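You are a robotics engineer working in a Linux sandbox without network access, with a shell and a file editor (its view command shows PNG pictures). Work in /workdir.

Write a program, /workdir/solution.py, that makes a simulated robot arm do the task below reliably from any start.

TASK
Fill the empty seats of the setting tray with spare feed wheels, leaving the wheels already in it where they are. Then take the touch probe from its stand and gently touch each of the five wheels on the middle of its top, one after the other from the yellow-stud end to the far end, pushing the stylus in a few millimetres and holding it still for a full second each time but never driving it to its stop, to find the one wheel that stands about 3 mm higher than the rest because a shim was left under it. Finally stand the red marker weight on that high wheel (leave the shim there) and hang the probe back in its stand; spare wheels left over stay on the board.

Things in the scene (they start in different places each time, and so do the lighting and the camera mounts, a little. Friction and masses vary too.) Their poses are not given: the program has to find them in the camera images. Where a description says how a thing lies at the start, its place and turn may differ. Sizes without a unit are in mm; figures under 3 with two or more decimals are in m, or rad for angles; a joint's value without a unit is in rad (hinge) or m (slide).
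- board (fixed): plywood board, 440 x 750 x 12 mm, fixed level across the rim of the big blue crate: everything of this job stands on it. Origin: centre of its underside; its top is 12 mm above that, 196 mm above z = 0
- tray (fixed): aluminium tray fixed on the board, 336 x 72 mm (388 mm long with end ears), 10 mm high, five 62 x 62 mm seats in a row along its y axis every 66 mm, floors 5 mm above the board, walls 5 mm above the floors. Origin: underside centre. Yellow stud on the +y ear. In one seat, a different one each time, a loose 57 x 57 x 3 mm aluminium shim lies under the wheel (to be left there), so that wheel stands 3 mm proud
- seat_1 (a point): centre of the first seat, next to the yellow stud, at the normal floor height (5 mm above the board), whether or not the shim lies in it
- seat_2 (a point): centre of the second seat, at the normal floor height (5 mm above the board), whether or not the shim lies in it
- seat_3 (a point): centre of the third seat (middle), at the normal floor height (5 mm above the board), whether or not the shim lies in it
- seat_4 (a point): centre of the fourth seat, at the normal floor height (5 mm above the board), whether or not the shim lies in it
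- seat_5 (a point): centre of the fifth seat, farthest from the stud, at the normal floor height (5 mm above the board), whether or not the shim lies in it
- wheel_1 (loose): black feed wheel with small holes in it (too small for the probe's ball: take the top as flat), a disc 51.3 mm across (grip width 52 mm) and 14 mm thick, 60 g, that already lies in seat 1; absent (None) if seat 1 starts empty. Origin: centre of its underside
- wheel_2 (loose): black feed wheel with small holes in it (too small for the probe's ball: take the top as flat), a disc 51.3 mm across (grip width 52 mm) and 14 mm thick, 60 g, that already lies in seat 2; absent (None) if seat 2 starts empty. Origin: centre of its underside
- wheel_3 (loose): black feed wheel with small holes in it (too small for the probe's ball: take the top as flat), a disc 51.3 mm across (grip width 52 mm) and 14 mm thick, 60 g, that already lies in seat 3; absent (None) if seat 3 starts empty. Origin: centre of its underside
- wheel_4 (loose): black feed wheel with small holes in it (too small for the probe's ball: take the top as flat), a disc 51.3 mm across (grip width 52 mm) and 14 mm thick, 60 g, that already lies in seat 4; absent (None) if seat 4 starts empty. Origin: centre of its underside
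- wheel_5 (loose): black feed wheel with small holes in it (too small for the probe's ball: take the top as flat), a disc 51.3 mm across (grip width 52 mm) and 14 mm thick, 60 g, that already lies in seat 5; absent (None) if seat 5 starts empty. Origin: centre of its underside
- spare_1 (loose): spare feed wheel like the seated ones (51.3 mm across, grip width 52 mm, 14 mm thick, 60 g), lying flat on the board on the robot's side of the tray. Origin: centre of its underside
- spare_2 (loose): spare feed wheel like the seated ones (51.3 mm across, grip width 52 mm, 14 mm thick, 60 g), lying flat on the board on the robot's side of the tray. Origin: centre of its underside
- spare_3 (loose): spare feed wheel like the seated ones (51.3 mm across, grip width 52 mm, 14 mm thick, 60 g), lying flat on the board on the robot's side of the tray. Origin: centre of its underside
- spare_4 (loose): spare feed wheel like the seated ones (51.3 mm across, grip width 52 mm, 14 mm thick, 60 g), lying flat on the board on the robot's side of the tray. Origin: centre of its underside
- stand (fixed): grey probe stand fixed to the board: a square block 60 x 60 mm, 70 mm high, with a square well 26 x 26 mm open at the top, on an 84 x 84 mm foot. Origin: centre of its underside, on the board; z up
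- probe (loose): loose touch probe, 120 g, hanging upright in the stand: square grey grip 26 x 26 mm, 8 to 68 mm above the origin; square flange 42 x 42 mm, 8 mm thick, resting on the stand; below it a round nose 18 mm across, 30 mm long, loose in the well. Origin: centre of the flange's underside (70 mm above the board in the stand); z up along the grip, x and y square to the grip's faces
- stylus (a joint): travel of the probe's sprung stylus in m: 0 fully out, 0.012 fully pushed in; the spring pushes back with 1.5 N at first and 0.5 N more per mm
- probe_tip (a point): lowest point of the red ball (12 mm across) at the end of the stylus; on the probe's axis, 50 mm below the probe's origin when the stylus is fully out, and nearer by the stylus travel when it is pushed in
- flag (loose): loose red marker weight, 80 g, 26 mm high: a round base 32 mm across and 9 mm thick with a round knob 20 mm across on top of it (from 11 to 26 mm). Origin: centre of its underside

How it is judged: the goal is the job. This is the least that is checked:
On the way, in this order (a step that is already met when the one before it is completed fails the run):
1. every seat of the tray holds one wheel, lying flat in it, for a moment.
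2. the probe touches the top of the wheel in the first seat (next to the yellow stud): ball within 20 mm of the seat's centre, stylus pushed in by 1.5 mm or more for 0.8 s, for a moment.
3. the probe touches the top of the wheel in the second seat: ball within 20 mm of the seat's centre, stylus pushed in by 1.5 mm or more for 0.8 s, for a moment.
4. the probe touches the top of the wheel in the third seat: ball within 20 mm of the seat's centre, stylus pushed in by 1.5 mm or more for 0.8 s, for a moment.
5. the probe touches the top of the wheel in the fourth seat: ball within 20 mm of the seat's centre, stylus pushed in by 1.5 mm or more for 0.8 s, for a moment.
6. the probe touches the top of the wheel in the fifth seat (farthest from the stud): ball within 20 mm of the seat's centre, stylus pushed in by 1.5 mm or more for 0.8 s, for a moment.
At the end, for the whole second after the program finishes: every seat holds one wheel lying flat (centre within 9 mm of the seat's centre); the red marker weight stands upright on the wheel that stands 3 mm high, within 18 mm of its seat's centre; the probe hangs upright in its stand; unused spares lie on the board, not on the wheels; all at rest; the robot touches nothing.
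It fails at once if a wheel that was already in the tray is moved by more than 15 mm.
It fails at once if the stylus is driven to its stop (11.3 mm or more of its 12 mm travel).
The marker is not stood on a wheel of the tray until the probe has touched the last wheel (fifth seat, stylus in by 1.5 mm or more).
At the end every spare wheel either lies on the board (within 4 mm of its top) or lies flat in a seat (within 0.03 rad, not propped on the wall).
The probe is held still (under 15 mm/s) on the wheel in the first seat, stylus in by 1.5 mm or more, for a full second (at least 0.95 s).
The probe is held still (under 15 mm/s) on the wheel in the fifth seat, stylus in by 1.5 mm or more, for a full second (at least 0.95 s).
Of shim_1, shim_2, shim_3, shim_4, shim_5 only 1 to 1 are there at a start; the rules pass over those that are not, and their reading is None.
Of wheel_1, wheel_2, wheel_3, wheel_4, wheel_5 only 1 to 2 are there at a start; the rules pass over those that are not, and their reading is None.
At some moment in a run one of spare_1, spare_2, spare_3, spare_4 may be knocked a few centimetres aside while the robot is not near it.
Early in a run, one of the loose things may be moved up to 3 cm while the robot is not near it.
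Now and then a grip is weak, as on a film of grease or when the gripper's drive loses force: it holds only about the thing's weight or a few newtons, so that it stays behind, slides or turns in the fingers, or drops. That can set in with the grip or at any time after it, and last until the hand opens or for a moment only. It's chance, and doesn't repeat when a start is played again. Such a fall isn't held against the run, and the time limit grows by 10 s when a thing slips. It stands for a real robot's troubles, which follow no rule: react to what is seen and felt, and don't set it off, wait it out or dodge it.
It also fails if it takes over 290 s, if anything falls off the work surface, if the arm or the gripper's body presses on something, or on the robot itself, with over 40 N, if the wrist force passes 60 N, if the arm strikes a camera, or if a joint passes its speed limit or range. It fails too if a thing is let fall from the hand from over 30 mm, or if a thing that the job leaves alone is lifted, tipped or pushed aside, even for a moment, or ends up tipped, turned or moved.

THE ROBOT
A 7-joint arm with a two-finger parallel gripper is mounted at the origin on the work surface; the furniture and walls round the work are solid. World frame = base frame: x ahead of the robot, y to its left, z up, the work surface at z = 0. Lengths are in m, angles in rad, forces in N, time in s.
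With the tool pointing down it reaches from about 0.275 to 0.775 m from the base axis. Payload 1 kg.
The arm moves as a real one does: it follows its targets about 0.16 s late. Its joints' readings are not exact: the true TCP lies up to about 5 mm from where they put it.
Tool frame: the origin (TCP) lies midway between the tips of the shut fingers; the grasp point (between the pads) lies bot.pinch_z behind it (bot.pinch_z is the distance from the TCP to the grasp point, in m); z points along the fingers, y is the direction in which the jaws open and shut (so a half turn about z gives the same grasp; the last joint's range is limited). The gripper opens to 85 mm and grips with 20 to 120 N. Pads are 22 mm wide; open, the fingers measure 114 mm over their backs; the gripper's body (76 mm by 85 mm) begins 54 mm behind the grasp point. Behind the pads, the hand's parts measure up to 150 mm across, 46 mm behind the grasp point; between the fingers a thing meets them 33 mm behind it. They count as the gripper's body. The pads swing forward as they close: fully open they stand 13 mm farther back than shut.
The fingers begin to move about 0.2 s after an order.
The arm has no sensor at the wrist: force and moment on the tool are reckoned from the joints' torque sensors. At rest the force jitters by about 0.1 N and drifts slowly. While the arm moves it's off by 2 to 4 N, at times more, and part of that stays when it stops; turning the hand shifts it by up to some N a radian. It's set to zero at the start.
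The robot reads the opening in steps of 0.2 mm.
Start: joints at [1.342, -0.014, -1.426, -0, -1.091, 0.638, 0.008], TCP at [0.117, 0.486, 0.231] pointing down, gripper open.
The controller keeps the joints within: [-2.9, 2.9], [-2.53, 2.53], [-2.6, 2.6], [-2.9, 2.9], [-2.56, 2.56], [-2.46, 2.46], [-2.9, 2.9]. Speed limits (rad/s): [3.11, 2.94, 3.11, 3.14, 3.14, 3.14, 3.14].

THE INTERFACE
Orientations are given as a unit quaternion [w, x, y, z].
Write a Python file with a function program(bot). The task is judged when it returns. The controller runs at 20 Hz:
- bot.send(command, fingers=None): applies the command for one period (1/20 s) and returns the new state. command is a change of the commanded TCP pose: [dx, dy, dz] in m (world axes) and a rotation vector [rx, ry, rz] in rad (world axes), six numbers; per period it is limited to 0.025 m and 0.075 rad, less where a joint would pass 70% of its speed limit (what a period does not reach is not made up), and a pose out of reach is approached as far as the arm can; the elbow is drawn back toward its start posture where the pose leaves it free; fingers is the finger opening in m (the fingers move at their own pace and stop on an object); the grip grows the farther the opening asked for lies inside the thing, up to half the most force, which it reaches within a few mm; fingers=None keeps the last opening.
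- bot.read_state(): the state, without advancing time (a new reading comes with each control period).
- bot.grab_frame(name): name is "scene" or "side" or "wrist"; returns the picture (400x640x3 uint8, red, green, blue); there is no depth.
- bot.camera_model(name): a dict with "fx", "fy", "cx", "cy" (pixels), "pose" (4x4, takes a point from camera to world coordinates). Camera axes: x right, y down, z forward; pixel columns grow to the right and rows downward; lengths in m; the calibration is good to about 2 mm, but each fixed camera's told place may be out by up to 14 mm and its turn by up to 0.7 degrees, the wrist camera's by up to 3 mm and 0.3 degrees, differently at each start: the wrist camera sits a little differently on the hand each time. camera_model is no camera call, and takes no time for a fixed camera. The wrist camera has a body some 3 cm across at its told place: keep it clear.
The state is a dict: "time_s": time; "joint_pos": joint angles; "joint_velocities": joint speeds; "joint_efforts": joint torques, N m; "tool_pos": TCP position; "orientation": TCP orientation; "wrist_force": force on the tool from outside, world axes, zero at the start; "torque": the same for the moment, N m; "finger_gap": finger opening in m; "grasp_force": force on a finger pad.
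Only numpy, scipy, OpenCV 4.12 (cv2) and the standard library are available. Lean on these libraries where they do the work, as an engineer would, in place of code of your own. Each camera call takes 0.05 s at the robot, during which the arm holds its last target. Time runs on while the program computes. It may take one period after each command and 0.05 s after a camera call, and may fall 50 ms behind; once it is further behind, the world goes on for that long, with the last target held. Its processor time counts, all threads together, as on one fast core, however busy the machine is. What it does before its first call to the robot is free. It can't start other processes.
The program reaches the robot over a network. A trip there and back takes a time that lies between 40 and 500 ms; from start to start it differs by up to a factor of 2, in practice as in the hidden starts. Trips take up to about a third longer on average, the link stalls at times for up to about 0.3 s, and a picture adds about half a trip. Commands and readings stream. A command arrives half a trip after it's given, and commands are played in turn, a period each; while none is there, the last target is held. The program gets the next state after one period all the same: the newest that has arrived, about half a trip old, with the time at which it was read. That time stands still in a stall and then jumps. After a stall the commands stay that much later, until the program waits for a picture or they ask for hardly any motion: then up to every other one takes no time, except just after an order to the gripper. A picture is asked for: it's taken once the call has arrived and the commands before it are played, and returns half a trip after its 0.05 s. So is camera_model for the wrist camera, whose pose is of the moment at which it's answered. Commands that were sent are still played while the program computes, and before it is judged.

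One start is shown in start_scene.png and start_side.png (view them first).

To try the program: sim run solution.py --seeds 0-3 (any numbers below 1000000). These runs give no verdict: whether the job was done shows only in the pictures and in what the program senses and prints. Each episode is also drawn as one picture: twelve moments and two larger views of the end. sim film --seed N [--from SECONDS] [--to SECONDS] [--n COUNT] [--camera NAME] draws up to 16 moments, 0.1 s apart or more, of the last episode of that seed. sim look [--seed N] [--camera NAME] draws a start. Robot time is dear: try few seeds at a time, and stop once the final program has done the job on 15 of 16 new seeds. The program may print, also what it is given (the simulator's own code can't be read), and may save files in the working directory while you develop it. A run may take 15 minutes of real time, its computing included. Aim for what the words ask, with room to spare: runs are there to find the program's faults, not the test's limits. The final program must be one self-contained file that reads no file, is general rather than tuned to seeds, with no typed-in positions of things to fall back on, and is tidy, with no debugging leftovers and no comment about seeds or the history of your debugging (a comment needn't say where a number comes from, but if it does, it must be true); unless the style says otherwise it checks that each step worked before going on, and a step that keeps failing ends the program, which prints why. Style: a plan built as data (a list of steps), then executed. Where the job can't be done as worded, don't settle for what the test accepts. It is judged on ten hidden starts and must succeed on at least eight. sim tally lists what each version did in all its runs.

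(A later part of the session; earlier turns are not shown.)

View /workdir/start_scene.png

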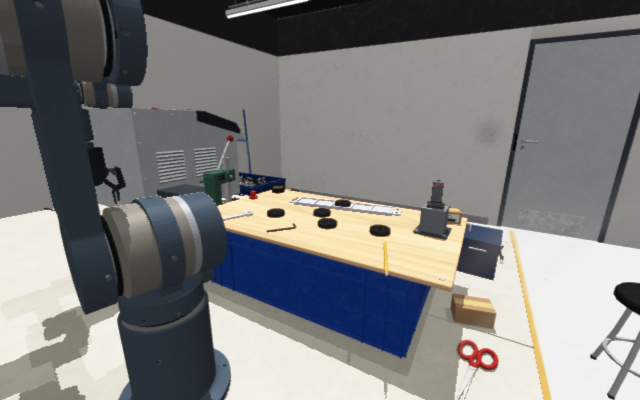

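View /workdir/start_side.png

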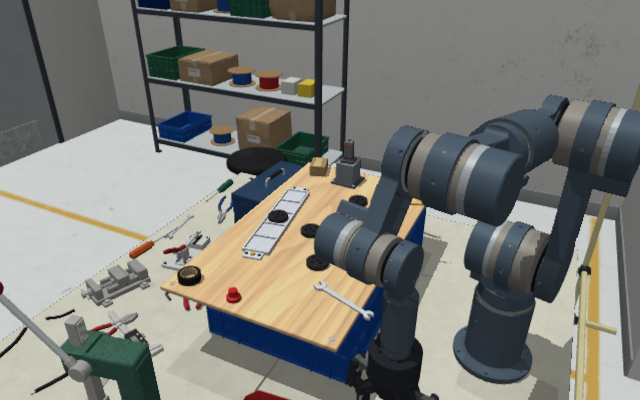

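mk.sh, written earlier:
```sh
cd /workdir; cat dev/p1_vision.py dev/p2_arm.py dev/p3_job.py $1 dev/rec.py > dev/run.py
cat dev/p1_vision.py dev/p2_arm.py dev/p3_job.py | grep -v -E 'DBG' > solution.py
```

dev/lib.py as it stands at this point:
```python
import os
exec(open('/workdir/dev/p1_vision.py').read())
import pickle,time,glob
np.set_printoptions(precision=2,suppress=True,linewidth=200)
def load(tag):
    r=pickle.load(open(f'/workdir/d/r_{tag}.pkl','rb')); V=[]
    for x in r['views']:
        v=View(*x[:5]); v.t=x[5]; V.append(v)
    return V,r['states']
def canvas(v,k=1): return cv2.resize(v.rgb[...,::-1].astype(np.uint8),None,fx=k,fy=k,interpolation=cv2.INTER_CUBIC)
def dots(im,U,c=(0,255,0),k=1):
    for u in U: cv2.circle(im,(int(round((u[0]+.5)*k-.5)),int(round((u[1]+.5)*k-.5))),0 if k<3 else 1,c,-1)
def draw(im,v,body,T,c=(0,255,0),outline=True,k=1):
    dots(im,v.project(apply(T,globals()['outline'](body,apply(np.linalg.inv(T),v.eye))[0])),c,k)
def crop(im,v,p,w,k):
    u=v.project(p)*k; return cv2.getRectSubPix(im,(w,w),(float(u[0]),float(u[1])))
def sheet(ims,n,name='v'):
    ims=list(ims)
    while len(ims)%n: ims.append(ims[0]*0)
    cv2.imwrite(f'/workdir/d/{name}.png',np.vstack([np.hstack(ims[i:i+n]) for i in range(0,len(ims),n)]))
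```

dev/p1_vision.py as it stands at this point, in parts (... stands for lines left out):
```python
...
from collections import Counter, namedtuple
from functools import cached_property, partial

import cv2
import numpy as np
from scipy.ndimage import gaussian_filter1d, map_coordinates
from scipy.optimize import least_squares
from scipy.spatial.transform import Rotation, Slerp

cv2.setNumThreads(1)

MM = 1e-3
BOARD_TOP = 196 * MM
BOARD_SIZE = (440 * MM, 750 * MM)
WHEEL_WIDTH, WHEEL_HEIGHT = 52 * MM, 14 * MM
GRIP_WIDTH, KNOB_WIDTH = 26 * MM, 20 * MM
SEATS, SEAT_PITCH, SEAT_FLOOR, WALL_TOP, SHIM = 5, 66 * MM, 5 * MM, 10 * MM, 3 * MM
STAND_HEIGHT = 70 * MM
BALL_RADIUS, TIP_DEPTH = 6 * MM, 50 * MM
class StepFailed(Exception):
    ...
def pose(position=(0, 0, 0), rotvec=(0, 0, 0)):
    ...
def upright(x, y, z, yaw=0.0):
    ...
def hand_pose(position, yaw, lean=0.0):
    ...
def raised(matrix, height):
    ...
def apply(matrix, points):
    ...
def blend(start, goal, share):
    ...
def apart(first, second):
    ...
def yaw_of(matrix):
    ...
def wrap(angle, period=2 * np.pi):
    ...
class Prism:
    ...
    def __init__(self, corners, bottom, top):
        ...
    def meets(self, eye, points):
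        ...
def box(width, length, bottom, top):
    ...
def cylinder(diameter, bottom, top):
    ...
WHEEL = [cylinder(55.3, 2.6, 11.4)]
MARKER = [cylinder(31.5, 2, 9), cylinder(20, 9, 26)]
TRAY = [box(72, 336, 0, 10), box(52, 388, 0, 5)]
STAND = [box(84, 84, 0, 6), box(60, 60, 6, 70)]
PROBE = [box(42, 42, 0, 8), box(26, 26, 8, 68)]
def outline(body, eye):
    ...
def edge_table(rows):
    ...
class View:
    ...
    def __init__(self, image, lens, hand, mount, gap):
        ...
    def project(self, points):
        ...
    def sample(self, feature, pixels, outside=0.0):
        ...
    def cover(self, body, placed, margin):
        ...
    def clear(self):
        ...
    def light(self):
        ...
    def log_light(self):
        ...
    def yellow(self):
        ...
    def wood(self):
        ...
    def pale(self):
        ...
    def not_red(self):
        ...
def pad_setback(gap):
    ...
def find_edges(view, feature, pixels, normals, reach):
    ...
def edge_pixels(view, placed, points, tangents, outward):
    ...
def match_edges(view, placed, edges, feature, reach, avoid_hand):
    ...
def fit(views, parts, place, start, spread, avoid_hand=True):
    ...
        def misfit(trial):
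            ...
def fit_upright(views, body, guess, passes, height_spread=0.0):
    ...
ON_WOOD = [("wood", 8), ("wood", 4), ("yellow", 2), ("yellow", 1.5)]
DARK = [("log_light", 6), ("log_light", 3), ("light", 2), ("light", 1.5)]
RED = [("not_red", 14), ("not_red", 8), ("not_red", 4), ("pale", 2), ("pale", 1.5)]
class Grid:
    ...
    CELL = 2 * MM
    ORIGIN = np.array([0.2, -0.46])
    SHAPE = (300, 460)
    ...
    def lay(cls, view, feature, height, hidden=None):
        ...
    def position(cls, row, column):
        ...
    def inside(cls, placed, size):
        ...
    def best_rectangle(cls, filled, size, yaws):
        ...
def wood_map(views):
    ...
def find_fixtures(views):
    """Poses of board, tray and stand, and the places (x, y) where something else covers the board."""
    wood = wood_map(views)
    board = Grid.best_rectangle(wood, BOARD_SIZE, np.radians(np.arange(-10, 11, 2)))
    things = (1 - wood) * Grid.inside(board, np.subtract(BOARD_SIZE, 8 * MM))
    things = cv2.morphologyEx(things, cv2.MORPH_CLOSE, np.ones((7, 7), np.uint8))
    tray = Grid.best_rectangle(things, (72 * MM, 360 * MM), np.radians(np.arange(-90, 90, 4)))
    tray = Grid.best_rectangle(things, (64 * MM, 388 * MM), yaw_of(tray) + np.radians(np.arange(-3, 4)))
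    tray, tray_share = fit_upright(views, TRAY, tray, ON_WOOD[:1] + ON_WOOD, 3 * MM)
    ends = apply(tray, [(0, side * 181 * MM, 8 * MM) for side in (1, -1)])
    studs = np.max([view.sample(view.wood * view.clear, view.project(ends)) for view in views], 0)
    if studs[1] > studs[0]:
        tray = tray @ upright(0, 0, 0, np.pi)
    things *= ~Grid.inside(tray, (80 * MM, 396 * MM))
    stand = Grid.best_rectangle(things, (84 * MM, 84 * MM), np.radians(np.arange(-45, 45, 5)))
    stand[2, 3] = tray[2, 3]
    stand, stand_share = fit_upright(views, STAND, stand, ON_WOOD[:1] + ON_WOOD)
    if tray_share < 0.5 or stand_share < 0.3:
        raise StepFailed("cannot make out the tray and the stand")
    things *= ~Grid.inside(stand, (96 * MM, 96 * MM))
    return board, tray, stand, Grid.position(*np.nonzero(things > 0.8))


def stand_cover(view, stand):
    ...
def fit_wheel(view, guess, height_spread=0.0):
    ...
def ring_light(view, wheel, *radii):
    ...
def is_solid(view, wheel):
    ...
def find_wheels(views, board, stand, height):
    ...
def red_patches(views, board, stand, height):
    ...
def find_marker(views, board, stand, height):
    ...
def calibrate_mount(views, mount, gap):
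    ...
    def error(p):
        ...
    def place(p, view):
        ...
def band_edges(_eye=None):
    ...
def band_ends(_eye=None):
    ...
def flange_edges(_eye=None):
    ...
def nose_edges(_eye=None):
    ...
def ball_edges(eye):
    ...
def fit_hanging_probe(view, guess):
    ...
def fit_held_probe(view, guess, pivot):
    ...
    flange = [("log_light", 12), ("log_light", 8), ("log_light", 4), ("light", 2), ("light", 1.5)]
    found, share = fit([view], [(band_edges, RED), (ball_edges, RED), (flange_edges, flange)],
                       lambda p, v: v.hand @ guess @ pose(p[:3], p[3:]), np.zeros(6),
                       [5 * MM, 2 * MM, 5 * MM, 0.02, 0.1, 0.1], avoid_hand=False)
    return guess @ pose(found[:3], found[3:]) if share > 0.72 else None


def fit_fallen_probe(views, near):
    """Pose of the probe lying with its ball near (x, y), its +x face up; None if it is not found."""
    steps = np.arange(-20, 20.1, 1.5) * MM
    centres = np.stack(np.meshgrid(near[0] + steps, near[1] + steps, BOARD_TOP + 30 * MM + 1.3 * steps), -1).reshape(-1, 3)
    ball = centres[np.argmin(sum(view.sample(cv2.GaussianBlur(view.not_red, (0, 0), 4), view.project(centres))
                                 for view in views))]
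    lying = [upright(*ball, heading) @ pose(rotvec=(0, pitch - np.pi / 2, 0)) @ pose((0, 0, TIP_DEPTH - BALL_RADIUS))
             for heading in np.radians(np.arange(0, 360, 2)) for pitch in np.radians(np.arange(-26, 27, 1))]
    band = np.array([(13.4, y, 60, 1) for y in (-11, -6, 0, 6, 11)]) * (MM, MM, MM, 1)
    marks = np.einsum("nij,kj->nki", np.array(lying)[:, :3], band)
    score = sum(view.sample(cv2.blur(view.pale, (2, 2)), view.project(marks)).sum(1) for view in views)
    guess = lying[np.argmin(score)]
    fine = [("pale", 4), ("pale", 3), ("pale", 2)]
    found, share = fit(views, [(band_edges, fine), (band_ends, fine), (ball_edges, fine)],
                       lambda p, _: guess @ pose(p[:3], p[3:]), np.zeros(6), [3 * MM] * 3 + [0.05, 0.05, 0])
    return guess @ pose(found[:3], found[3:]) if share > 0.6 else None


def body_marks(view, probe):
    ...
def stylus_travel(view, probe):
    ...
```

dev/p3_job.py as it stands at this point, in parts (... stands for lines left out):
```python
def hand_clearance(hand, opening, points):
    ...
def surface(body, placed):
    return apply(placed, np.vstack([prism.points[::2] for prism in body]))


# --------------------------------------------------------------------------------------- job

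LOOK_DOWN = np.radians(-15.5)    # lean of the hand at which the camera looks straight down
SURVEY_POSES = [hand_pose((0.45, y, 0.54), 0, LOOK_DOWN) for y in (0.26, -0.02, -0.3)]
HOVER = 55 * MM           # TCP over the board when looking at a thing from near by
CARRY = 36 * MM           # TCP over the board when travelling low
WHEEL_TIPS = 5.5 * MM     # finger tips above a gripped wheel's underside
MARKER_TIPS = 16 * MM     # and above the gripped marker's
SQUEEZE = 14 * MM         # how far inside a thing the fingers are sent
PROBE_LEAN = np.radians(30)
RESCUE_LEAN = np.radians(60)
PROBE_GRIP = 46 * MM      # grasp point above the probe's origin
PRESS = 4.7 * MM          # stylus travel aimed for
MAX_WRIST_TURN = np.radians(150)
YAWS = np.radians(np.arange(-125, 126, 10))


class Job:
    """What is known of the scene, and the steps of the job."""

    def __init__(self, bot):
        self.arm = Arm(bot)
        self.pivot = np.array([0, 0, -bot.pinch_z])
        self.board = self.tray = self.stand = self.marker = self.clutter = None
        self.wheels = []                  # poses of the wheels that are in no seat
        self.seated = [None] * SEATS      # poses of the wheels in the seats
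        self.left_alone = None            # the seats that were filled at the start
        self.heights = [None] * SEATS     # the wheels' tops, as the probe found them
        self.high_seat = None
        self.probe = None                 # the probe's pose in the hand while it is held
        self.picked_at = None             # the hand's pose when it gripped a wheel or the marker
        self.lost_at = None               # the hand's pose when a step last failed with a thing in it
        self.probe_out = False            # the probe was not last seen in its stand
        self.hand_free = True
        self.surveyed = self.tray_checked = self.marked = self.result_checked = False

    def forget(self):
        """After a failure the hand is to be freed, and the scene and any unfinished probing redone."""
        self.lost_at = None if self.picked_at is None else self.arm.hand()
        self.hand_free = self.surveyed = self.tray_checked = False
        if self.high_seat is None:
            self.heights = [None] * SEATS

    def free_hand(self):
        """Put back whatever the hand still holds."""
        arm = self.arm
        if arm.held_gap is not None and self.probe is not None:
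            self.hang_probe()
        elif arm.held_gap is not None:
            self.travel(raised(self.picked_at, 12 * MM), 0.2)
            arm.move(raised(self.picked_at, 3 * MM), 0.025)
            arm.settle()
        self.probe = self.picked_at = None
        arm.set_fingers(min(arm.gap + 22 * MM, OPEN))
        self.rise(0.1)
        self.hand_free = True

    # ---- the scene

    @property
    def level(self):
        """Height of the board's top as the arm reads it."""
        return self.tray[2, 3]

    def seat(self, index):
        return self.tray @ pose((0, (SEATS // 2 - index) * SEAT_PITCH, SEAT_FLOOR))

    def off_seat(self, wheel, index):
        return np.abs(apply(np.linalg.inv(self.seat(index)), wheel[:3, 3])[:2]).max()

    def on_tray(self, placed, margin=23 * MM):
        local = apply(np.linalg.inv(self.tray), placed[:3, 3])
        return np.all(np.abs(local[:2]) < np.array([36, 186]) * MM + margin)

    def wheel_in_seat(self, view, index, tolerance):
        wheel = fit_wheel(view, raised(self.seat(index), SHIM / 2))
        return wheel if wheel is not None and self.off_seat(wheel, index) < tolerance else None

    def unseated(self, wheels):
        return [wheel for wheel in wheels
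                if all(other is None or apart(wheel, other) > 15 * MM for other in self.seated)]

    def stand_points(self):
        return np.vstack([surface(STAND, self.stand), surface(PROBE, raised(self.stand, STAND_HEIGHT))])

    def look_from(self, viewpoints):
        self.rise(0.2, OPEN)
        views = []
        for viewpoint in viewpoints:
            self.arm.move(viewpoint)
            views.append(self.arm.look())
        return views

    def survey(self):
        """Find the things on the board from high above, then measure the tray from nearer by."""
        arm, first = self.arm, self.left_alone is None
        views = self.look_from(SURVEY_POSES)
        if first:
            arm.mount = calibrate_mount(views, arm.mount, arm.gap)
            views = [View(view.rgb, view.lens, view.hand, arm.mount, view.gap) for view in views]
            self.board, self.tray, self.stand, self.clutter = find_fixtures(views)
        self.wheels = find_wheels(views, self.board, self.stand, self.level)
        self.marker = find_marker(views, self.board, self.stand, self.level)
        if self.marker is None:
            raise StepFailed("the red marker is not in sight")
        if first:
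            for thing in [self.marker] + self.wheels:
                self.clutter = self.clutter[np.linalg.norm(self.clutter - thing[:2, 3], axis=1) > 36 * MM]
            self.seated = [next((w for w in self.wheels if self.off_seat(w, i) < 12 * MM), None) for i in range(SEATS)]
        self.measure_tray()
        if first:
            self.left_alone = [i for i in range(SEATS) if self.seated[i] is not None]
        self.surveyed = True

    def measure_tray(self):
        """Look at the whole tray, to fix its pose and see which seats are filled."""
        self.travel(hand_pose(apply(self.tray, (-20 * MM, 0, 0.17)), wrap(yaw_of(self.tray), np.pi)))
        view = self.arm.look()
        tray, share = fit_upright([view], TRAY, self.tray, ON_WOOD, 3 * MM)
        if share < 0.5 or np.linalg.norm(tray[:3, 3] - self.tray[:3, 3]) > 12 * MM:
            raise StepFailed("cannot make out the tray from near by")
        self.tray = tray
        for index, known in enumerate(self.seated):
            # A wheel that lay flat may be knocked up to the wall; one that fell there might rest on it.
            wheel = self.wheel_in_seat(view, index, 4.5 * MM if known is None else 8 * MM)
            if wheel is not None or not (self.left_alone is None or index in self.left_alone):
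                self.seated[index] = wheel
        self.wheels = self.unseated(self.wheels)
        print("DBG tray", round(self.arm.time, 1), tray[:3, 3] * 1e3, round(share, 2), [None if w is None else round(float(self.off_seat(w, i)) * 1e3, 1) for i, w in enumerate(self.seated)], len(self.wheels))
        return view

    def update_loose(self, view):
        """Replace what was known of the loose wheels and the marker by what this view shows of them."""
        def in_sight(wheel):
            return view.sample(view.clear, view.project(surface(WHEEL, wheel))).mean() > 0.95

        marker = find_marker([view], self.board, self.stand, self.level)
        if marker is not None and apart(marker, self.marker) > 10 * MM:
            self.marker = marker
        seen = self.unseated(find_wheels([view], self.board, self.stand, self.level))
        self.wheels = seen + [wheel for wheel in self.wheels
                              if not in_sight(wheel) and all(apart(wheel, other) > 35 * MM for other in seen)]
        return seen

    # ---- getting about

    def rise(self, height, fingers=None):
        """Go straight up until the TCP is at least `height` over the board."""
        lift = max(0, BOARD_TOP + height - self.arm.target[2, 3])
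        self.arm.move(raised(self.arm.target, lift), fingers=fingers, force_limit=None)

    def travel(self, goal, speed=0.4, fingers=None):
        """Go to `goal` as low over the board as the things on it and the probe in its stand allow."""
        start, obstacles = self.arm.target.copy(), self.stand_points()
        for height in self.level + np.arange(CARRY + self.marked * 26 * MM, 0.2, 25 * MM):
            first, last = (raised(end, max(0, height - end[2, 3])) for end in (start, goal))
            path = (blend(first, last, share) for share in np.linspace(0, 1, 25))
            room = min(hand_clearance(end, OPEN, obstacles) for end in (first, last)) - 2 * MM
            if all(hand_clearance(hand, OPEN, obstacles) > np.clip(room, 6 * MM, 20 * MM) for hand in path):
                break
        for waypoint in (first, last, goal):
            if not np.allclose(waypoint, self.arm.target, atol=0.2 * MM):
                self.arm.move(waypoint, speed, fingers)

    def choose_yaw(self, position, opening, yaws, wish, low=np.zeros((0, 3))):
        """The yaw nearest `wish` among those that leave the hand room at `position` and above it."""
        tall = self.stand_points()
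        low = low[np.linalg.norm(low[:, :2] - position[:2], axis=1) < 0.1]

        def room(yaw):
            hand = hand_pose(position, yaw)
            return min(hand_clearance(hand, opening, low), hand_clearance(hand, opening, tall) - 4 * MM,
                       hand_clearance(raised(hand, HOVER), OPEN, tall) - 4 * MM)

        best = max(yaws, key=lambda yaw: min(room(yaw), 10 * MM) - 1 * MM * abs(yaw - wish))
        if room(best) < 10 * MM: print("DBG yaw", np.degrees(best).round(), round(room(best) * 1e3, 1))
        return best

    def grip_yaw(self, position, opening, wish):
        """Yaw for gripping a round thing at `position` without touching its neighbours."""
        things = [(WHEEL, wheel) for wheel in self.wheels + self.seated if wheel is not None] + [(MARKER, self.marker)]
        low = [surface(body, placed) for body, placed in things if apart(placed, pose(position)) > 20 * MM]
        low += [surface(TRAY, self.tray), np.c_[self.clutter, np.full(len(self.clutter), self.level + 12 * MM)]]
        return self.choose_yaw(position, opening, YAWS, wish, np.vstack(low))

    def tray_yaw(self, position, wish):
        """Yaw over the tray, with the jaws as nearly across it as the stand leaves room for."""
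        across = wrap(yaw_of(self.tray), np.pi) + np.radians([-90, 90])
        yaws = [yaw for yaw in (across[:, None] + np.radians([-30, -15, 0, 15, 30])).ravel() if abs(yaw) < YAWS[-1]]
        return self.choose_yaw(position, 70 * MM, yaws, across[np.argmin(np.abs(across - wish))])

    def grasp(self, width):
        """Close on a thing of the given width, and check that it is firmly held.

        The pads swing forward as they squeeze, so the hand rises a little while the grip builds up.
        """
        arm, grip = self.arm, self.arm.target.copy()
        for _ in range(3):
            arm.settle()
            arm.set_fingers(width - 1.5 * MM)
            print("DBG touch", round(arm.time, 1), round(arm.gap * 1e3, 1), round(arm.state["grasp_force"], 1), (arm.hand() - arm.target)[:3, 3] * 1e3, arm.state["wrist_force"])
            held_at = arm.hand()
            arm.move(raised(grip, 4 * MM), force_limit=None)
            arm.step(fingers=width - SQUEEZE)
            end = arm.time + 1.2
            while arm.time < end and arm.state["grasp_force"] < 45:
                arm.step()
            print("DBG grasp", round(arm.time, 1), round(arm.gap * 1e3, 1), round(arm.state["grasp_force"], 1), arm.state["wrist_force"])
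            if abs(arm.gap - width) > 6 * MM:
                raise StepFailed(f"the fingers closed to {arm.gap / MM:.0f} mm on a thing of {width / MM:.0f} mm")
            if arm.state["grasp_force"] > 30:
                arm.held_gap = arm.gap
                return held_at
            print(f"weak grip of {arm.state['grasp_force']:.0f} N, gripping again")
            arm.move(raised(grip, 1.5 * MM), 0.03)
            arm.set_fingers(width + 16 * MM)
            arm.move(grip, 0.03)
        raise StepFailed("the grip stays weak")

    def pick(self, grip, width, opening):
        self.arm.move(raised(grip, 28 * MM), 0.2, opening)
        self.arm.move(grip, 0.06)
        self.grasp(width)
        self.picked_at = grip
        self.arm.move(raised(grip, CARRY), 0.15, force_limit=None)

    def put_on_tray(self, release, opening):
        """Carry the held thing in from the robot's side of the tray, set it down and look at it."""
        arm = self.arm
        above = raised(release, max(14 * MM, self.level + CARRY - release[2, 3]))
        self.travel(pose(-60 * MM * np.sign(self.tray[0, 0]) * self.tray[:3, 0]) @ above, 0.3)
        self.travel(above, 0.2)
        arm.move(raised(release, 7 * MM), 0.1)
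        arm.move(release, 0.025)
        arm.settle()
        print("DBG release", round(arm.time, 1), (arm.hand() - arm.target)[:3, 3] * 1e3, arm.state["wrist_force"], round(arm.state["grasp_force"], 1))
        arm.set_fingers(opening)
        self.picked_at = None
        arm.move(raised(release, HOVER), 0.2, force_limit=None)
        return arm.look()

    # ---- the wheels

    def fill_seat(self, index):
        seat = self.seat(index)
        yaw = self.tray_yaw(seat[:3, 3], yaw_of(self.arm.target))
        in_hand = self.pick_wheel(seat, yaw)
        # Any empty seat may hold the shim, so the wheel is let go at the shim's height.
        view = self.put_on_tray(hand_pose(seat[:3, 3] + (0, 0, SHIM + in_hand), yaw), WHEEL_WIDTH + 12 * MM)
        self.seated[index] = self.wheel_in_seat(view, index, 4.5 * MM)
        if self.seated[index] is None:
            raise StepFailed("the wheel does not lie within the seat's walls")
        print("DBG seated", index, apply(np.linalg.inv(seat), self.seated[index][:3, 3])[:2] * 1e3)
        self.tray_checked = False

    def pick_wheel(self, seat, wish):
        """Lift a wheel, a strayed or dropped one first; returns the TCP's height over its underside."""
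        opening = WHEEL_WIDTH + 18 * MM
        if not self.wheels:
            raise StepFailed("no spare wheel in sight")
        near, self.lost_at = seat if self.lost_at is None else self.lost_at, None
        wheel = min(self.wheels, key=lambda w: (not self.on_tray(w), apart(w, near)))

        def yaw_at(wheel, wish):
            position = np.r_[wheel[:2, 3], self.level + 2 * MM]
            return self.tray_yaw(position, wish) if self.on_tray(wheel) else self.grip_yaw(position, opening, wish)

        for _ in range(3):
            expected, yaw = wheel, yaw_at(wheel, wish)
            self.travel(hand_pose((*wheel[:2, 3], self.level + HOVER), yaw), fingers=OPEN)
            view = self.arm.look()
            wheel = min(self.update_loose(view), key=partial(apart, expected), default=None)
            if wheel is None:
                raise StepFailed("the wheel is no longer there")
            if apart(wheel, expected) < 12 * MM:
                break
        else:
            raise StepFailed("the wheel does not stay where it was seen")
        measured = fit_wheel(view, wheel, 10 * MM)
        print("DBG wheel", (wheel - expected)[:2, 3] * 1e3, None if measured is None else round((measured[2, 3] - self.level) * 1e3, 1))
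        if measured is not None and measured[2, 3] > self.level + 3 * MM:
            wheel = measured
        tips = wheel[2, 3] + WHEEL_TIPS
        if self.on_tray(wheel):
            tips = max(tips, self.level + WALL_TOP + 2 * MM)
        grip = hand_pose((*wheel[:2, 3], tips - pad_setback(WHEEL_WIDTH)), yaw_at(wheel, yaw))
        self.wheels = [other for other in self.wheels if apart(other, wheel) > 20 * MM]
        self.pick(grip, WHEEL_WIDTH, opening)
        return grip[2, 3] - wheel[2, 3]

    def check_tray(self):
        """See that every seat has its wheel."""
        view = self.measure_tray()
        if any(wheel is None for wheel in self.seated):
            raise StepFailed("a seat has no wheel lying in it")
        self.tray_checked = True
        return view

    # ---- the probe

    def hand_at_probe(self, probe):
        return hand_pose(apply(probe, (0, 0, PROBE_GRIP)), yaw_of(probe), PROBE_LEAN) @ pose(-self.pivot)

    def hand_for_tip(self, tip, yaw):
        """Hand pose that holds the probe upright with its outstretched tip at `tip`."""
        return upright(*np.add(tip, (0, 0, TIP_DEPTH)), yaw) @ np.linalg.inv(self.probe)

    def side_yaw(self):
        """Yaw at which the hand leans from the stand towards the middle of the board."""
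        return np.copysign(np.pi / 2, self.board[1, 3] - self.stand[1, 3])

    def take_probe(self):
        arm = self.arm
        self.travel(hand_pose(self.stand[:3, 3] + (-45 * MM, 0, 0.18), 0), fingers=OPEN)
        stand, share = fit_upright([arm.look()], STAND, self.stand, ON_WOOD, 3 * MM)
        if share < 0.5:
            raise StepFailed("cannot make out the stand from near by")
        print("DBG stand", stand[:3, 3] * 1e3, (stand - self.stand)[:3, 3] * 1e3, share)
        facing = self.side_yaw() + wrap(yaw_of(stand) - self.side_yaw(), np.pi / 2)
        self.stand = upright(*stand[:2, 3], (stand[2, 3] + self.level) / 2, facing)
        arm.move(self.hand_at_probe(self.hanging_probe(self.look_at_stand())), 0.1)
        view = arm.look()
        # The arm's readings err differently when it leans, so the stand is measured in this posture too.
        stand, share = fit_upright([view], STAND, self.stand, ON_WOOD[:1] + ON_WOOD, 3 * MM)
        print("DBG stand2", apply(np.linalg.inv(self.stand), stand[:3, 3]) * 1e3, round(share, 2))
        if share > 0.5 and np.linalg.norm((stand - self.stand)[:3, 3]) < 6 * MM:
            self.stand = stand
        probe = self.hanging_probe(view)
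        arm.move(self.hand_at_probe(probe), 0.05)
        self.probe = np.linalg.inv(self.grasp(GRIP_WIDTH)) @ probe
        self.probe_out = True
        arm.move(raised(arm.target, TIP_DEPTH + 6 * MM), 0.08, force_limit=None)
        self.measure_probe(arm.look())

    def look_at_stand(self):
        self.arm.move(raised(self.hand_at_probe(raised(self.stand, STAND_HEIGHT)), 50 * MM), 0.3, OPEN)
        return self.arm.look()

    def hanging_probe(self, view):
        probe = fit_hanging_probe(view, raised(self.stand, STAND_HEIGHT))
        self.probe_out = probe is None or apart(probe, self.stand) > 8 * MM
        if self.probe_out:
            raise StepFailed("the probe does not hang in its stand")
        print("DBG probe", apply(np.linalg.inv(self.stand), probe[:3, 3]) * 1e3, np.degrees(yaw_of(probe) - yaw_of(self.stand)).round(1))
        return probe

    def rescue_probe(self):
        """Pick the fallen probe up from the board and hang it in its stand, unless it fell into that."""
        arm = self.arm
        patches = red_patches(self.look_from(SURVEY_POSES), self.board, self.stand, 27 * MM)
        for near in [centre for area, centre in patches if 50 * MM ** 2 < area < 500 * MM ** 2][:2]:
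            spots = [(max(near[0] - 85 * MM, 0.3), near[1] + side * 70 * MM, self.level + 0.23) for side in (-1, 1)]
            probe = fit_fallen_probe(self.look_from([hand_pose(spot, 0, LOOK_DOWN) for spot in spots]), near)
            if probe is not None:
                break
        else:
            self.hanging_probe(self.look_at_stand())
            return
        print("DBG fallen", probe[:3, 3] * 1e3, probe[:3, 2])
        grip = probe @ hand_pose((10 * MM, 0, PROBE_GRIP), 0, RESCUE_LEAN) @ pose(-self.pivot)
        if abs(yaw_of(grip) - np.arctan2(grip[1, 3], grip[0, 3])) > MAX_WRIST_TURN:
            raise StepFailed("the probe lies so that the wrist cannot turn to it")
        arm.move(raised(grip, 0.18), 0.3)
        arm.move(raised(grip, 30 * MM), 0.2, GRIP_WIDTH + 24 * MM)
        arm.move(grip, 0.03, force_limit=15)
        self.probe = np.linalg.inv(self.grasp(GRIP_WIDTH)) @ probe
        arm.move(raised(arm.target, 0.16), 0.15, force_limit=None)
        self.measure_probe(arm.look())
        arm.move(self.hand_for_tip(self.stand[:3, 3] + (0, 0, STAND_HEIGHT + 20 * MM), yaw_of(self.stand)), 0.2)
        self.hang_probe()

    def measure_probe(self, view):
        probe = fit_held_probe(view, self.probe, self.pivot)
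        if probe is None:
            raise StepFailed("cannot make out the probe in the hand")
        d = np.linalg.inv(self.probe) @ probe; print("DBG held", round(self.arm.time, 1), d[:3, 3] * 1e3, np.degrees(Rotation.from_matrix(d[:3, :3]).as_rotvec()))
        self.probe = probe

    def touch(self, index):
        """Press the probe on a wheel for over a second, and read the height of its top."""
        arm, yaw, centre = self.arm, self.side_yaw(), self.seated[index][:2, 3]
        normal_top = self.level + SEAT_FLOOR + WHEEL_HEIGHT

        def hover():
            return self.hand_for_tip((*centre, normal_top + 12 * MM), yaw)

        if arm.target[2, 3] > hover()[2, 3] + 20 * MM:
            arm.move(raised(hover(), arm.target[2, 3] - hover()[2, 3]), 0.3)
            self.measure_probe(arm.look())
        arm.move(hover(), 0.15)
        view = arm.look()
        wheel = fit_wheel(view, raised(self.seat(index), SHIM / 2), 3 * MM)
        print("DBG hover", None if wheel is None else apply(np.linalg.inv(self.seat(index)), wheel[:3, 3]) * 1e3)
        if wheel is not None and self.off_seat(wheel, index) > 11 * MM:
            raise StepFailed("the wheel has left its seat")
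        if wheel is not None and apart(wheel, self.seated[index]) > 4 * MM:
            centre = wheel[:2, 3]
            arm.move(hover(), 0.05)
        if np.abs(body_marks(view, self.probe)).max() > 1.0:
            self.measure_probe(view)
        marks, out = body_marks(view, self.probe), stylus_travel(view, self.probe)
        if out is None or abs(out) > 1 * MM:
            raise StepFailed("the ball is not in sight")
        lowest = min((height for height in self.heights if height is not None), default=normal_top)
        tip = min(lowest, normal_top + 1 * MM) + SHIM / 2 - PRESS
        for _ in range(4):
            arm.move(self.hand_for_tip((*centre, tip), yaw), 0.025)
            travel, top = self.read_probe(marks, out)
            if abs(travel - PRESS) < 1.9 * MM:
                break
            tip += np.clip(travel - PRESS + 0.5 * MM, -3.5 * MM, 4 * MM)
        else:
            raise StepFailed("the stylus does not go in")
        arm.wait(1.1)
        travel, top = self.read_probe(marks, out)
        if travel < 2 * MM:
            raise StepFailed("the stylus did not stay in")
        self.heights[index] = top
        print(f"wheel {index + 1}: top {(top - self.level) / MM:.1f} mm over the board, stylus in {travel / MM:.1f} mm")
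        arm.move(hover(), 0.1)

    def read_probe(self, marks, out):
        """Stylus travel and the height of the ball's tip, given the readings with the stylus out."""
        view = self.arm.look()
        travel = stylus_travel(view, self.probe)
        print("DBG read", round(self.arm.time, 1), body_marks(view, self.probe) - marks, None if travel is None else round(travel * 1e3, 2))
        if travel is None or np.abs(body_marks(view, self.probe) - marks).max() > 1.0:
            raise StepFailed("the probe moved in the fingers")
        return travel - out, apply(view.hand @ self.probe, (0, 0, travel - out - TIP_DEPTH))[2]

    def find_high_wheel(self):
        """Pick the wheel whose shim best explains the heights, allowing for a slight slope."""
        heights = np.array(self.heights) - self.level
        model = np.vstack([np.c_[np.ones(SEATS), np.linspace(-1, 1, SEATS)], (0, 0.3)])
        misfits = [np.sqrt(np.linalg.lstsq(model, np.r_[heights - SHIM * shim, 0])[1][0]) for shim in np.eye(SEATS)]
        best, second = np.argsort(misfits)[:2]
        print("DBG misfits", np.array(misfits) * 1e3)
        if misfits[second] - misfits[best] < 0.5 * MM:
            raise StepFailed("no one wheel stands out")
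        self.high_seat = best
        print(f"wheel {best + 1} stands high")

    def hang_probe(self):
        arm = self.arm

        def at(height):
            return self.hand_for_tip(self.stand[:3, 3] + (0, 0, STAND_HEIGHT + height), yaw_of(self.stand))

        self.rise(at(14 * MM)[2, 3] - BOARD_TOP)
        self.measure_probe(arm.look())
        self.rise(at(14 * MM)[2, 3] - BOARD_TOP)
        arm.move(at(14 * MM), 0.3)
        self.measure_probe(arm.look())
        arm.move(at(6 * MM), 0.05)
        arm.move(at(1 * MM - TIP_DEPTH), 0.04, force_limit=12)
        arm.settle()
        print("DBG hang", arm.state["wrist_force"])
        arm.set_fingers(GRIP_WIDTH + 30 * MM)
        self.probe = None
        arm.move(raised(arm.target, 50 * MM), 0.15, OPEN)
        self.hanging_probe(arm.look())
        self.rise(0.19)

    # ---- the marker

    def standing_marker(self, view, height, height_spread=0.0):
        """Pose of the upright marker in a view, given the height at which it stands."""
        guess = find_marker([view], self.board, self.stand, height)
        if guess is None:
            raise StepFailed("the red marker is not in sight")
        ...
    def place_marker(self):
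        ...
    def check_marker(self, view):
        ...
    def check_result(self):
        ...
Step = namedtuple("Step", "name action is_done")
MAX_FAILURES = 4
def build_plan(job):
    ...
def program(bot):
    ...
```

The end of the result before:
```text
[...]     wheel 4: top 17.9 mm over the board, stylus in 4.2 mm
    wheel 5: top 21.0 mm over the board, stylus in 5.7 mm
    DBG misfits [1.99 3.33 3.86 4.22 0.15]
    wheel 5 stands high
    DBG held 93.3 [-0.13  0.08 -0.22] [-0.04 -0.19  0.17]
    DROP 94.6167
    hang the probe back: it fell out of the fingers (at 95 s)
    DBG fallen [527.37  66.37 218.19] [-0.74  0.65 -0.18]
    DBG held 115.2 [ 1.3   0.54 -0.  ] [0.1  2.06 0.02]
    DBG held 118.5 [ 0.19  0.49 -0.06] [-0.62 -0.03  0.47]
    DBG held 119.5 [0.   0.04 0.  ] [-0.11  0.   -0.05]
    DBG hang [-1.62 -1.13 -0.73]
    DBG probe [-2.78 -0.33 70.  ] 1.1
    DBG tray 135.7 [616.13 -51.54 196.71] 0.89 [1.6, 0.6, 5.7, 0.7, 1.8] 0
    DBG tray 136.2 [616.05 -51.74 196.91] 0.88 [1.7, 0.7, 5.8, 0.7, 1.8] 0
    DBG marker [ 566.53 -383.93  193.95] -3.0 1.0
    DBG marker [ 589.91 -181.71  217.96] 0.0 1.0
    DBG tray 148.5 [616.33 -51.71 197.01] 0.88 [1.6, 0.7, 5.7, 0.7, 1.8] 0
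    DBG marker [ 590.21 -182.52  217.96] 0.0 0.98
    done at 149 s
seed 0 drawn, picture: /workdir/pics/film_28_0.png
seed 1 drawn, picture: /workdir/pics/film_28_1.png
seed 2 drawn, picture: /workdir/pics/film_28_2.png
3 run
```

```bash
cd /workdir; python3 - <<'E'
s=open('dev/p1_vision.py').read()
s=s.replace('''def fit_fallen_probe(''','''def lying_probe(ball, heading, pitch):
    """Pose of the probe on its side, +x face up, pointing its ball along `heading`."""
    return upright(*ball, heading) @ pose(rotvec=(0, pitch - np.pi / 2, 0)) @ pose((0, 0, TIP_DEPTH - BALL_RADIUS))


def fit_fallen_probe(''')
s=s.replace("""    lying = [upright(*ball, heading) @ pose(rotvec=(0, pitch - np.pi / 2, 0)) @ pose((0, 0, TIP_DEPTH - BALL_RADIUS))
             for heading in np.radians(np.arange(0, 360, 2)) for pitch in np.radians(np.arange(-26, 27, 1))]
    band = np.array([(13.4, y, 60, 1) for y in (-11, -6, 0, 6, 11)]) * (MM, MM, MM, 1)
    marks = np.einsum("nij,kj->nki", np.array(lying)[:, :3], band)
    score = sum(view.sample(cv2.blur(view.pale, (2, 2)), view.project(marks)).sum(1) for view in views)
    guess = lying[np.argmin(score)]
""","""    headings, pitches = np.radians(np.arange(0, 360, 2)), np.radians(np.arange(-26, 27, 1))
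    band = np.array([(13.4, y, 60) for y in (-11, -6, 0, 6, 11)]) * MM
    pitched = np.array([apply(lying_probe((0, 0, 0), 0, pitch), band) for pitch in pitches])
    marks = np.array([apply(upright(*ball, heading), pitched) for heading in headings])
    score = sum(view.sample(cv2.blur(view.pale, (2, 2)), view.project(marks)).sum(2) for view in views)
    heading, pitch = np.unravel_index(np.argmin(score), score.shape)
    guess = lying_probe(ball, headings[heading], pitches[pitch])
""").replace('with its ball near (x, y), its +x face up;','with its ball near (x, y);')
open('dev/p1_vision.py','w').write(s)
s=open('dev/p3_job.py').read()
s=s.replace("ON_WOOD[:1] + ON_WOOD, 3 * MM)\n        print(\"DBG stand2","ON_WOOD[:1] + ON_WOOD)\n        print(\"DBG stand2")
a=s.index("    def rescue_probe");b=s.index("    def measure_probe")
s=s[:a]+s[b:]
s=s.replace('''    # ---- the marker
''','''    # ---- the fallen probe

    def rescue_probe(self):
        """Pick the fallen probe up from the board and hang it in its stand, unless it fell into that."""
        patches = red_patches(self.look_from(SURVEY_POSES), self.board, self.stand, LYING_BALL)
        balls = [centre for area, centre in patches if 50 * MM ** 2 < area < 500 * MM ** 2]
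        probe = next((found for found in map(self.fallen_probe, balls[:2]) if found is not None), None)
        if probe is None:
            self.hanging_probe(self.look_at_stand())
            return
        heading = np.arctan2(-probe[1, 2], -probe[0, 2])
        if abs(heading - np.arctan2(probe[1, 3], probe[0, 3])) > MAX_WRIST_TURN or abs(heading) > MAX_WRIST_TURN:
            probe = self.fallen_probe(self.turn_probe(probe))
            if probe is None:
                raise StepFailed("cannot make out the probe after turning it")
        self.probe = self.lift_lying_probe(probe, hand_pose((10 * MM, 0, PROBE_GRIP), 0, RESCUE_LEAN), 0.16)
        self.measure_probe(self.arm.look())
        self.arm.move(self.hand_for_tip(self.stand[:3, 3] + (0, 0, STAND_HEIGHT + 20 * MM), yaw_of(self.stand)), 0.2)
        self.hang_probe()

    def fallen_probe(self, ball):
        spots = [(max(ball[0] - 85 * MM, 0.3), ball[1] + side * 70 * MM, self.level + 0.23) for side in (-1, 1)]
        probe = fit_fallen_probe(self.look_from([hand_pose(spot, 0, LOOK_DOWN) for spot in spots]), ball)
        print("DBG fallen", round(self.arm.time), None if probe is None else (probe[:3, 3] * 1e3, probe[:3, 2]))
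        return probe

    def lift_lying_probe(self, probe, grasp_point, height):
        """Lift the probe with the grasp point posed as given in its frame; returns its pose in the hand."""
        arm, grip = self.arm, probe @ grasp_point @ pose(-self.pivot)
        arm.move(raised(grip, 0.18), 0.3)
        arm.move(raised(grip, 30 * MM), 0.2, GRIP_WIDTH + 24 * MM)
        arm.move(grip, 0.03, force_limit=15)
        in_hand = np.linalg.inv(self.grasp(GRIP_WIDTH)) @ probe
        self.picked_at = grip
        arm.move(raised(arm.target, height), 0.15, force_limit=None)
        return in_hand

    def turn_probe(self, probe):
        """Lay the probe on a clear part of the board, within the wrist's range; returns its ball's place."""
        spots = apply(self.board, [(x, y, 0) for x in np.linspace(-0.1, 0.1, 11) for y in np.linspace(-0.2, 0.2, 21)])
        things = np.vstack([self.low_points(), self.stand_points()])
        room = KDTree(things[:, :2]).query(spots[:, :2])[0]
        spot = spots[np.argmax(np.minimum(room, 85 * MM) - 0.05 * np.abs(spots[:, 1] - self.board[1, 3]))]
        heading = -0.8 * self.side_yaw()
        ball = np.r_[spot[:2] + 50 * MM * np.array([np.cos(heading), np.sin(heading)]), self.level + LYING_BALL]
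        in_hand = self.lift_lying_probe(probe, hand_pose((8 * MM, 0, PROBE_GRIP), np.pi, -np.pi / 2), 50 * MM)
        release = raised(lying_probe(ball, heading, LYING_PITCH) @ np.linalg.inv(in_hand), 2 * MM)
        self.travel(raised(release, 50 * MM), 0.2)
        self.arm.move(raised(release, 10 * MM), 0.1)
        self.arm.move(release, 0.025)
        self.arm.settle()
        self.arm.set_fingers(GRIP_WIDTH + 24 * MM)
        self.picked_at = None
        return ball[:2]

    # ---- the marker
''')
s=s.replace('''        things = [(WHEEL, wheel) for wheel in self.wheels + self.seated if wheel is not None] + [(MARKER, self.marker)]
        low = [surface(body, placed) for body, placed in things if apart(placed, pose(position)) > 20 * MM]
        low += [surface(TRAY, self.tray), np.c_[self.clutter, np.full(len(self.clutter), self.level + 12 * MM)]]
        return self.choose_yaw(position, opening, YAWS, wish, np.vstack(low))
''','''        return self.choose_yaw(position, opening, YAWS, wish, self.low_points(but=pose(position)))
''')
s=s.replace('''    def look_from(''','''    def low_points(self, but=None):
        """Points on the tray, the clutter, the marker and the wheels, leaving out the thing at `but`."""
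        things = [(WHEEL, wheel) for wheel in self.wheels + self.seated if wheel is not None] + [(MARKER, self.marker)]
        points = [surface(body, placed) for body, placed in things if but is None or apart(placed, but) > 20 * MM]
        clutter = np.c_[self.clutter, np.full(len(self.clutter), self.level + 12 * MM)]
        return np.vstack([*points, surface(TRAY, self.tray), clutter])

    def look_from(''')
s=s.replace("        self.probe = None\n        arm.move(raised(arm.target, 50","        self.probe = self.picked_at = None\n        arm.move(raised(arm.target, 50")
s=s.replace("MAX_WRIST_TURN = np.radians(150)","LYING_BALL, LYING_PITCH = 27 * MM, np.radians(-7.6)    # of the probe resting on flange and cap\nMAX_WRIST_TURN = np.radians(130)")
open('dev/p3_job.py','w').write(s)
E
sed -i 's/^from scipy.spatial.transform/from scipy.spatial import KDTree\nfrom scipy.spatial.transform/' dev/p1_vision.py
sh dev/mk.sh dev/drop.py; sim run dev/run.py --seeds 0,1,3 | grep -v -E "DBG (touch|grasp|release|seated|wheel|read|hover)"
```

```text
seed 0: ran (189.86 s, 2.08 s of it while the program computed)
  peaks (forces smoothed over 0.04 s; joint_speed as a share of its limit): {'wrist_N': 14.84, 'joint_speed': 0.53}
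  printed:
    tag 3659
    drop mode 0
    DBG tray 11.2 [ 601.79 -124.95  196.95] 0.88 [None, None, 1.3, None, None] 4
    DBG tray 56.2 [ 601.94 -124.91  197.21] 0.88 [0.8, 1.1, 1.3, 0.9, 1.3] 0
    DBG stand [ 406.   -347.77  196.1 ] [-0.01 -0.35 -0.4 ] 1.0
    DBG probe [ 0.14  0.29 70.  ] 7.5
    DBG stand2 [-0.59 -0.72  0.  ] 0.84
    DBG probe [-0.5  -0.15 70.  ] 8.1
    DBG held 65.9 [1.05 0.31 0.69] [-0.13  0.08 -0.17]
    DROP 66.7667
    touch wheel 1: it fell out of the fingers (at 68 s)
    DBG fallen 80 (array([517.31, -54.71, 217.04]), array([ 0.78,  0.61, -0.14]))
    DBG fallen 95 (array([455.7 , -46.56, 216.8 ]), array([-0.29,  0.95, -0.14]))
    DBG held 103.2 [ 2.08  0.2  -0.49] [-0.13  0.2  -0.52]
    DBG held 108.2 [ 0.19  0.09 -0.07] [ 0.05  0.01 -0.12]
    DBG held 109.7 [ 0.06 -0.03 -0.01] [-0.11 -0.08  0.04]
    DBG hang [-0.86 -1.93 -5.06]
    DBG probe [-2.31 -0.68 70.  ] -0.7
    DBG tray 126.0 [ 601.73 -124.99  197.01] 0.89 [0.8, 1.2, 1.3, 1.0, 1.3] 0
    DBG tray 126.7 [ 601.6  -125.13  197.08] 0.89 [0.8, 1.1, 1.2, 1.0, 1.3] 0
    DBG stand [ 405.84 -347.83  196.06] [-0.72  0.67 -0.59] 1.0
    DBG probe [-0.03 -0.77 70.  ] -0.2
    DBG stand2 [-0.24 -0.37  0.  ] 0.81
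    DBG probe [ 0.31 -0.63 70.  ] -0.4
    DBG held 136.9 [ 0.07 -0.08  0.74] [-0.1   0.05  0.11]
    DBG held 140.1 [0.1  0.03 0.05] [ 0.05  0.03 -0.06]
    wheel 1: top 18.4 mm over the board, stylus in 4.4 mm
    wheel 2: top 20.9 mm over the board, stylus in 5.6 mm
    wheel 3: top 18.8 mm over the board, stylus in 4.4 mm
    wheel 4: top 18.9 mm over the board, stylus in 4.4 mm
    wheel 5: top 19.0 mm over the board, stylus in 3.1 mm
    DBG misfits [3.67 0.56 3.68 3.39 2.82]
    wheel 2 stands high
    DBG held 167.7 [ 0.01 -0.03  0.04] [-0.09  0.03 -0.02]
    DBG held 169.7 [-0.12 -0.   -0.1 ] [ 0.02 -0.06  0.04]
    DBG hang [-0.64 -0.55 -4.76]
    DBG probe [-0.13  0.21 70.  ] -0.0
    DBG marker [536.37 213.92 195.4 ] -1.7 0.98
    DBG marker [618.2  -60.31 218.01] 0.0 0.97
    DBG tray 188.2 [ 601.39 -125.25  197.36] 0.88 [0.4, 2.7, 2.1, 1.7, 1.3] 0
    DBG marker [618.42 -59.7  218.01] 0.0 1.0
    done at 188 s
seed 1: stopped at 233.59 s: the program stopped with an error, or used up its computing time (233.59 s, 2.05 s of it while the program computed)
  peaks (forces smoothed over 0.04 s; joint_speed as a share of its limit): {'wrist_N': 29.61, 'joint_speed': 0.52}
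  printed:
    Traceback (most recent call last):
      File "/workdir/dev/run.py", line 1312, in program
        finally: _pk.dump(REC,open(f'd/r_{tag}.pkl','wb'))
                 ~~~~~~~~^^^^^^^^^^^^^^^^^^^^^^^^^^^^^^^^^
    OSError: [Errno 27] File too large
    tag 14146
    drop mode 1
    DBG tray 10.7 [598.81  53.52 196.57] 0.88 [None, 2.3, None, None, None] 4
    DBG yaw -75.0 9.0
    DBG yaw -75.0 9.7
    DBG tray 50.1 [598.58  53.18 197.15] 0.88 [0.6, 2.3, 0.3, 5.6, 0.7] 0
    DBG stand [ 493.55 -321.91  196.3 ] [ 0.14  0.23 -0.01] 1.0
    DBG probe [ 0.46  0.73 70.  ] 5.3
    DBG stand2 [-0.06  0.03  0.  ] 0.85
    DBG probe [-0.37  0.19 70.  ] 5.7
    DBG held 60.0 [1.13 0.41 0.74] [-0.22  0.14 -0.34]
    DBG held 64.2 [ 0.02 -0.01  0.02] [0.01 0.01 0.21]
    wheel 1: top 17.7 mm over the board, stylus in 4.3 mm
    wheel 2: top 18.5 mm over the board, stylus in 3.1 mm
    DROP 74.2167
    touch wheel 3: it fell out of the fingers (at 75 s)
    DBG fallen 88 (array([598.07,  17.09, 228.51]), array([-0.03, -1.  , -0.01]))
    DBG held 95.9 [-0.42  0.17 -0.92] [ 0.42  0.41 -1.33]
    DBG held 99.2 [ 0.16 -0.41 -0.09] [0.5  0.02 1.58]
    DBG held 100.4 [ 0.05  0.02 -0.03] [-0.02 -0.11 -0.08]
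    DBG hang [ 1.28  6.29 -0.11]
    DBG probe [-1.03  0.76 70.  ] -0.2
    DBG tray 116.5 [598.8   53.53 196.55] 0.87 [0.3, 3.2, 0.8, 5.2, 0.8] 0
    DBG tray 117.0 [598.71  53.39 196.67] 0.87 [0.3, 3.2, 0.7, 5.2, 0.8] 0
    DBG stand [ 493.51 -322.09  196.34] [-0.01 -0.13 -0.38] 1.0
    DBG probe [ 0.81  1.4  70.  ] -0.1
    DBG stand2 [ 0.13 -0.04  0.  ] 0.88
    DBG probe [-0.22  1.13 70.  ] 0.3
    DBG held 126.9 [1.33 0.42 1.08] [-0.09  0.09 -0.26]
    DBG held 131.0 [ 0.04 -0.04  0.03] [0.01 0.02 0.31]
    wheel 1: top 18.7 mm over the board, stylus in 4.2 mm
    DBG held 137.4 [-0.16 -0.02  0.68] [ 0.13  0.34 -0.  ]
    wheel 2: top 19.7 mm over the board, stylus in 3.3 mm
    DBG held 142.0 [-0.56  0.05  0.05] [-0.04  0.35 -0.02]
    wheel 3: top 19.7 mm over the board, stylus in 3.3 mm
    DBG held 146.5 [-0.32 -0.01  0.16] [ 0.    0.36 -0.29]
    touch wheel 4: the probe moved in the fingers (at 149 s)
    DBG held 150.7 [-0.44 -0.    0.02] [-0.06  0.3   0.23]
    DBG held 153.6 [-0.07 -0.02 -0.04] [ 0.03 -0.04 -0.01]
    DBG hang [0.94 3.26 1.26]
    DBG probe [-0.33  0.22 70.  ] -0.3
    DBG tray 169.6 [598.82  53.51 196.6 ] 0.88 [0.6, 3.2, 0.8, 5.2, 0.7] 0
    DBG tray 170.1 [598.82  53.28 196.78] 0.88 [0.6, 3.2, 0.8, 5.2, 0.8] 0
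    DBG stand [ 493.53 -322.09  196.28] [-0.05 -0.12 -0.22] 1.0
    DBG probe [-1.17 -0.11 70.  ] -0.4
    DBG stand2 [0.16 0.04 0.  ] 0.86
    DBG probe [-0.55  0.65 70.  ] -0.5
    DBG held 180.1 [1.48 0.51 0.99] [-0.19  0.17 -0.5 ]
    DBG held 184.2 [ 0.03 -0.02  0.01] [ 0.    0.   -0.03]
    wheel 1: top 18.7 mm over the board, stylus in 3.9 mm
    wheel 2: top 18.9 mm over the board, stylus in 4.3 mm
    wheel 3: top 19.0 mm over the board, stylus in 4.3 mm
    wheel 4: top 19.1 mm over the board, stylus in 5.1 mm
    wheel 5: top 22.3 mm over the board, stylus in 6.2 mm
    DBG misfits [2.12 3.19 3.87 4.2  0.11]
    wheel 5 stands high
    DBG held 211.4 [-0.05  0.03 -0.02] [ 0.01  0.01 -0.07]
    DBG held 213.6 [ 0.04 -0.02  0.03] [-0.04 -0.02  0.11]
    DBG hang [ 0.24  1.37 -0.33]
    DBG probe [-0.23 -0.38 70.  ] -0.9
    DBG marker [390.33 289.15 195.37] -1.4 1.0
    DBG marker [630.1 -76.2 219.1] 0.0 0.98
    DBG tray 233.5 [598.63  53.27 197.04] 0.87 [0.9, 4.4, 1.7, 5.2, 1.6] 0
    DBG marker [630.47 -76.69 219.1 ] 0.0 0.98
    done at 234 s
seed 3: ran (33.6 s, 0.84 s of it while the program computed)
  peaks (forces smoothed over 0.04 s; joint_speed as a share of its limit): {'wrist_N': 46.77, 'joint_speed': 0.42}
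  printed:
    tag 4223
    drop mode 1
    DBG tray 10.5 [599.48   5.15 196.56] 0.88 [None, 1.7, None, 0.9, None] 4
    fill seat 3: the hand met something in its way (at 27 s)
    free the hand: the hand met something in its way (at 27 s)
    free the hand: the hand met something in its way (at 30 s)
    free the hand: the hand met something in its way (at 31 s)
    free the hand: the hand met something in its way (at 32 s)
    stopping: failed 4 times to free the hand
seed 0 drawn, picture: /workdir/pics/film_31_0.png
seed 1 drawn, picture: /workdir/pics/film_31_1.png
seed 3 drawn, picture: /workdir/pics/film_31_3.png
3 run
```

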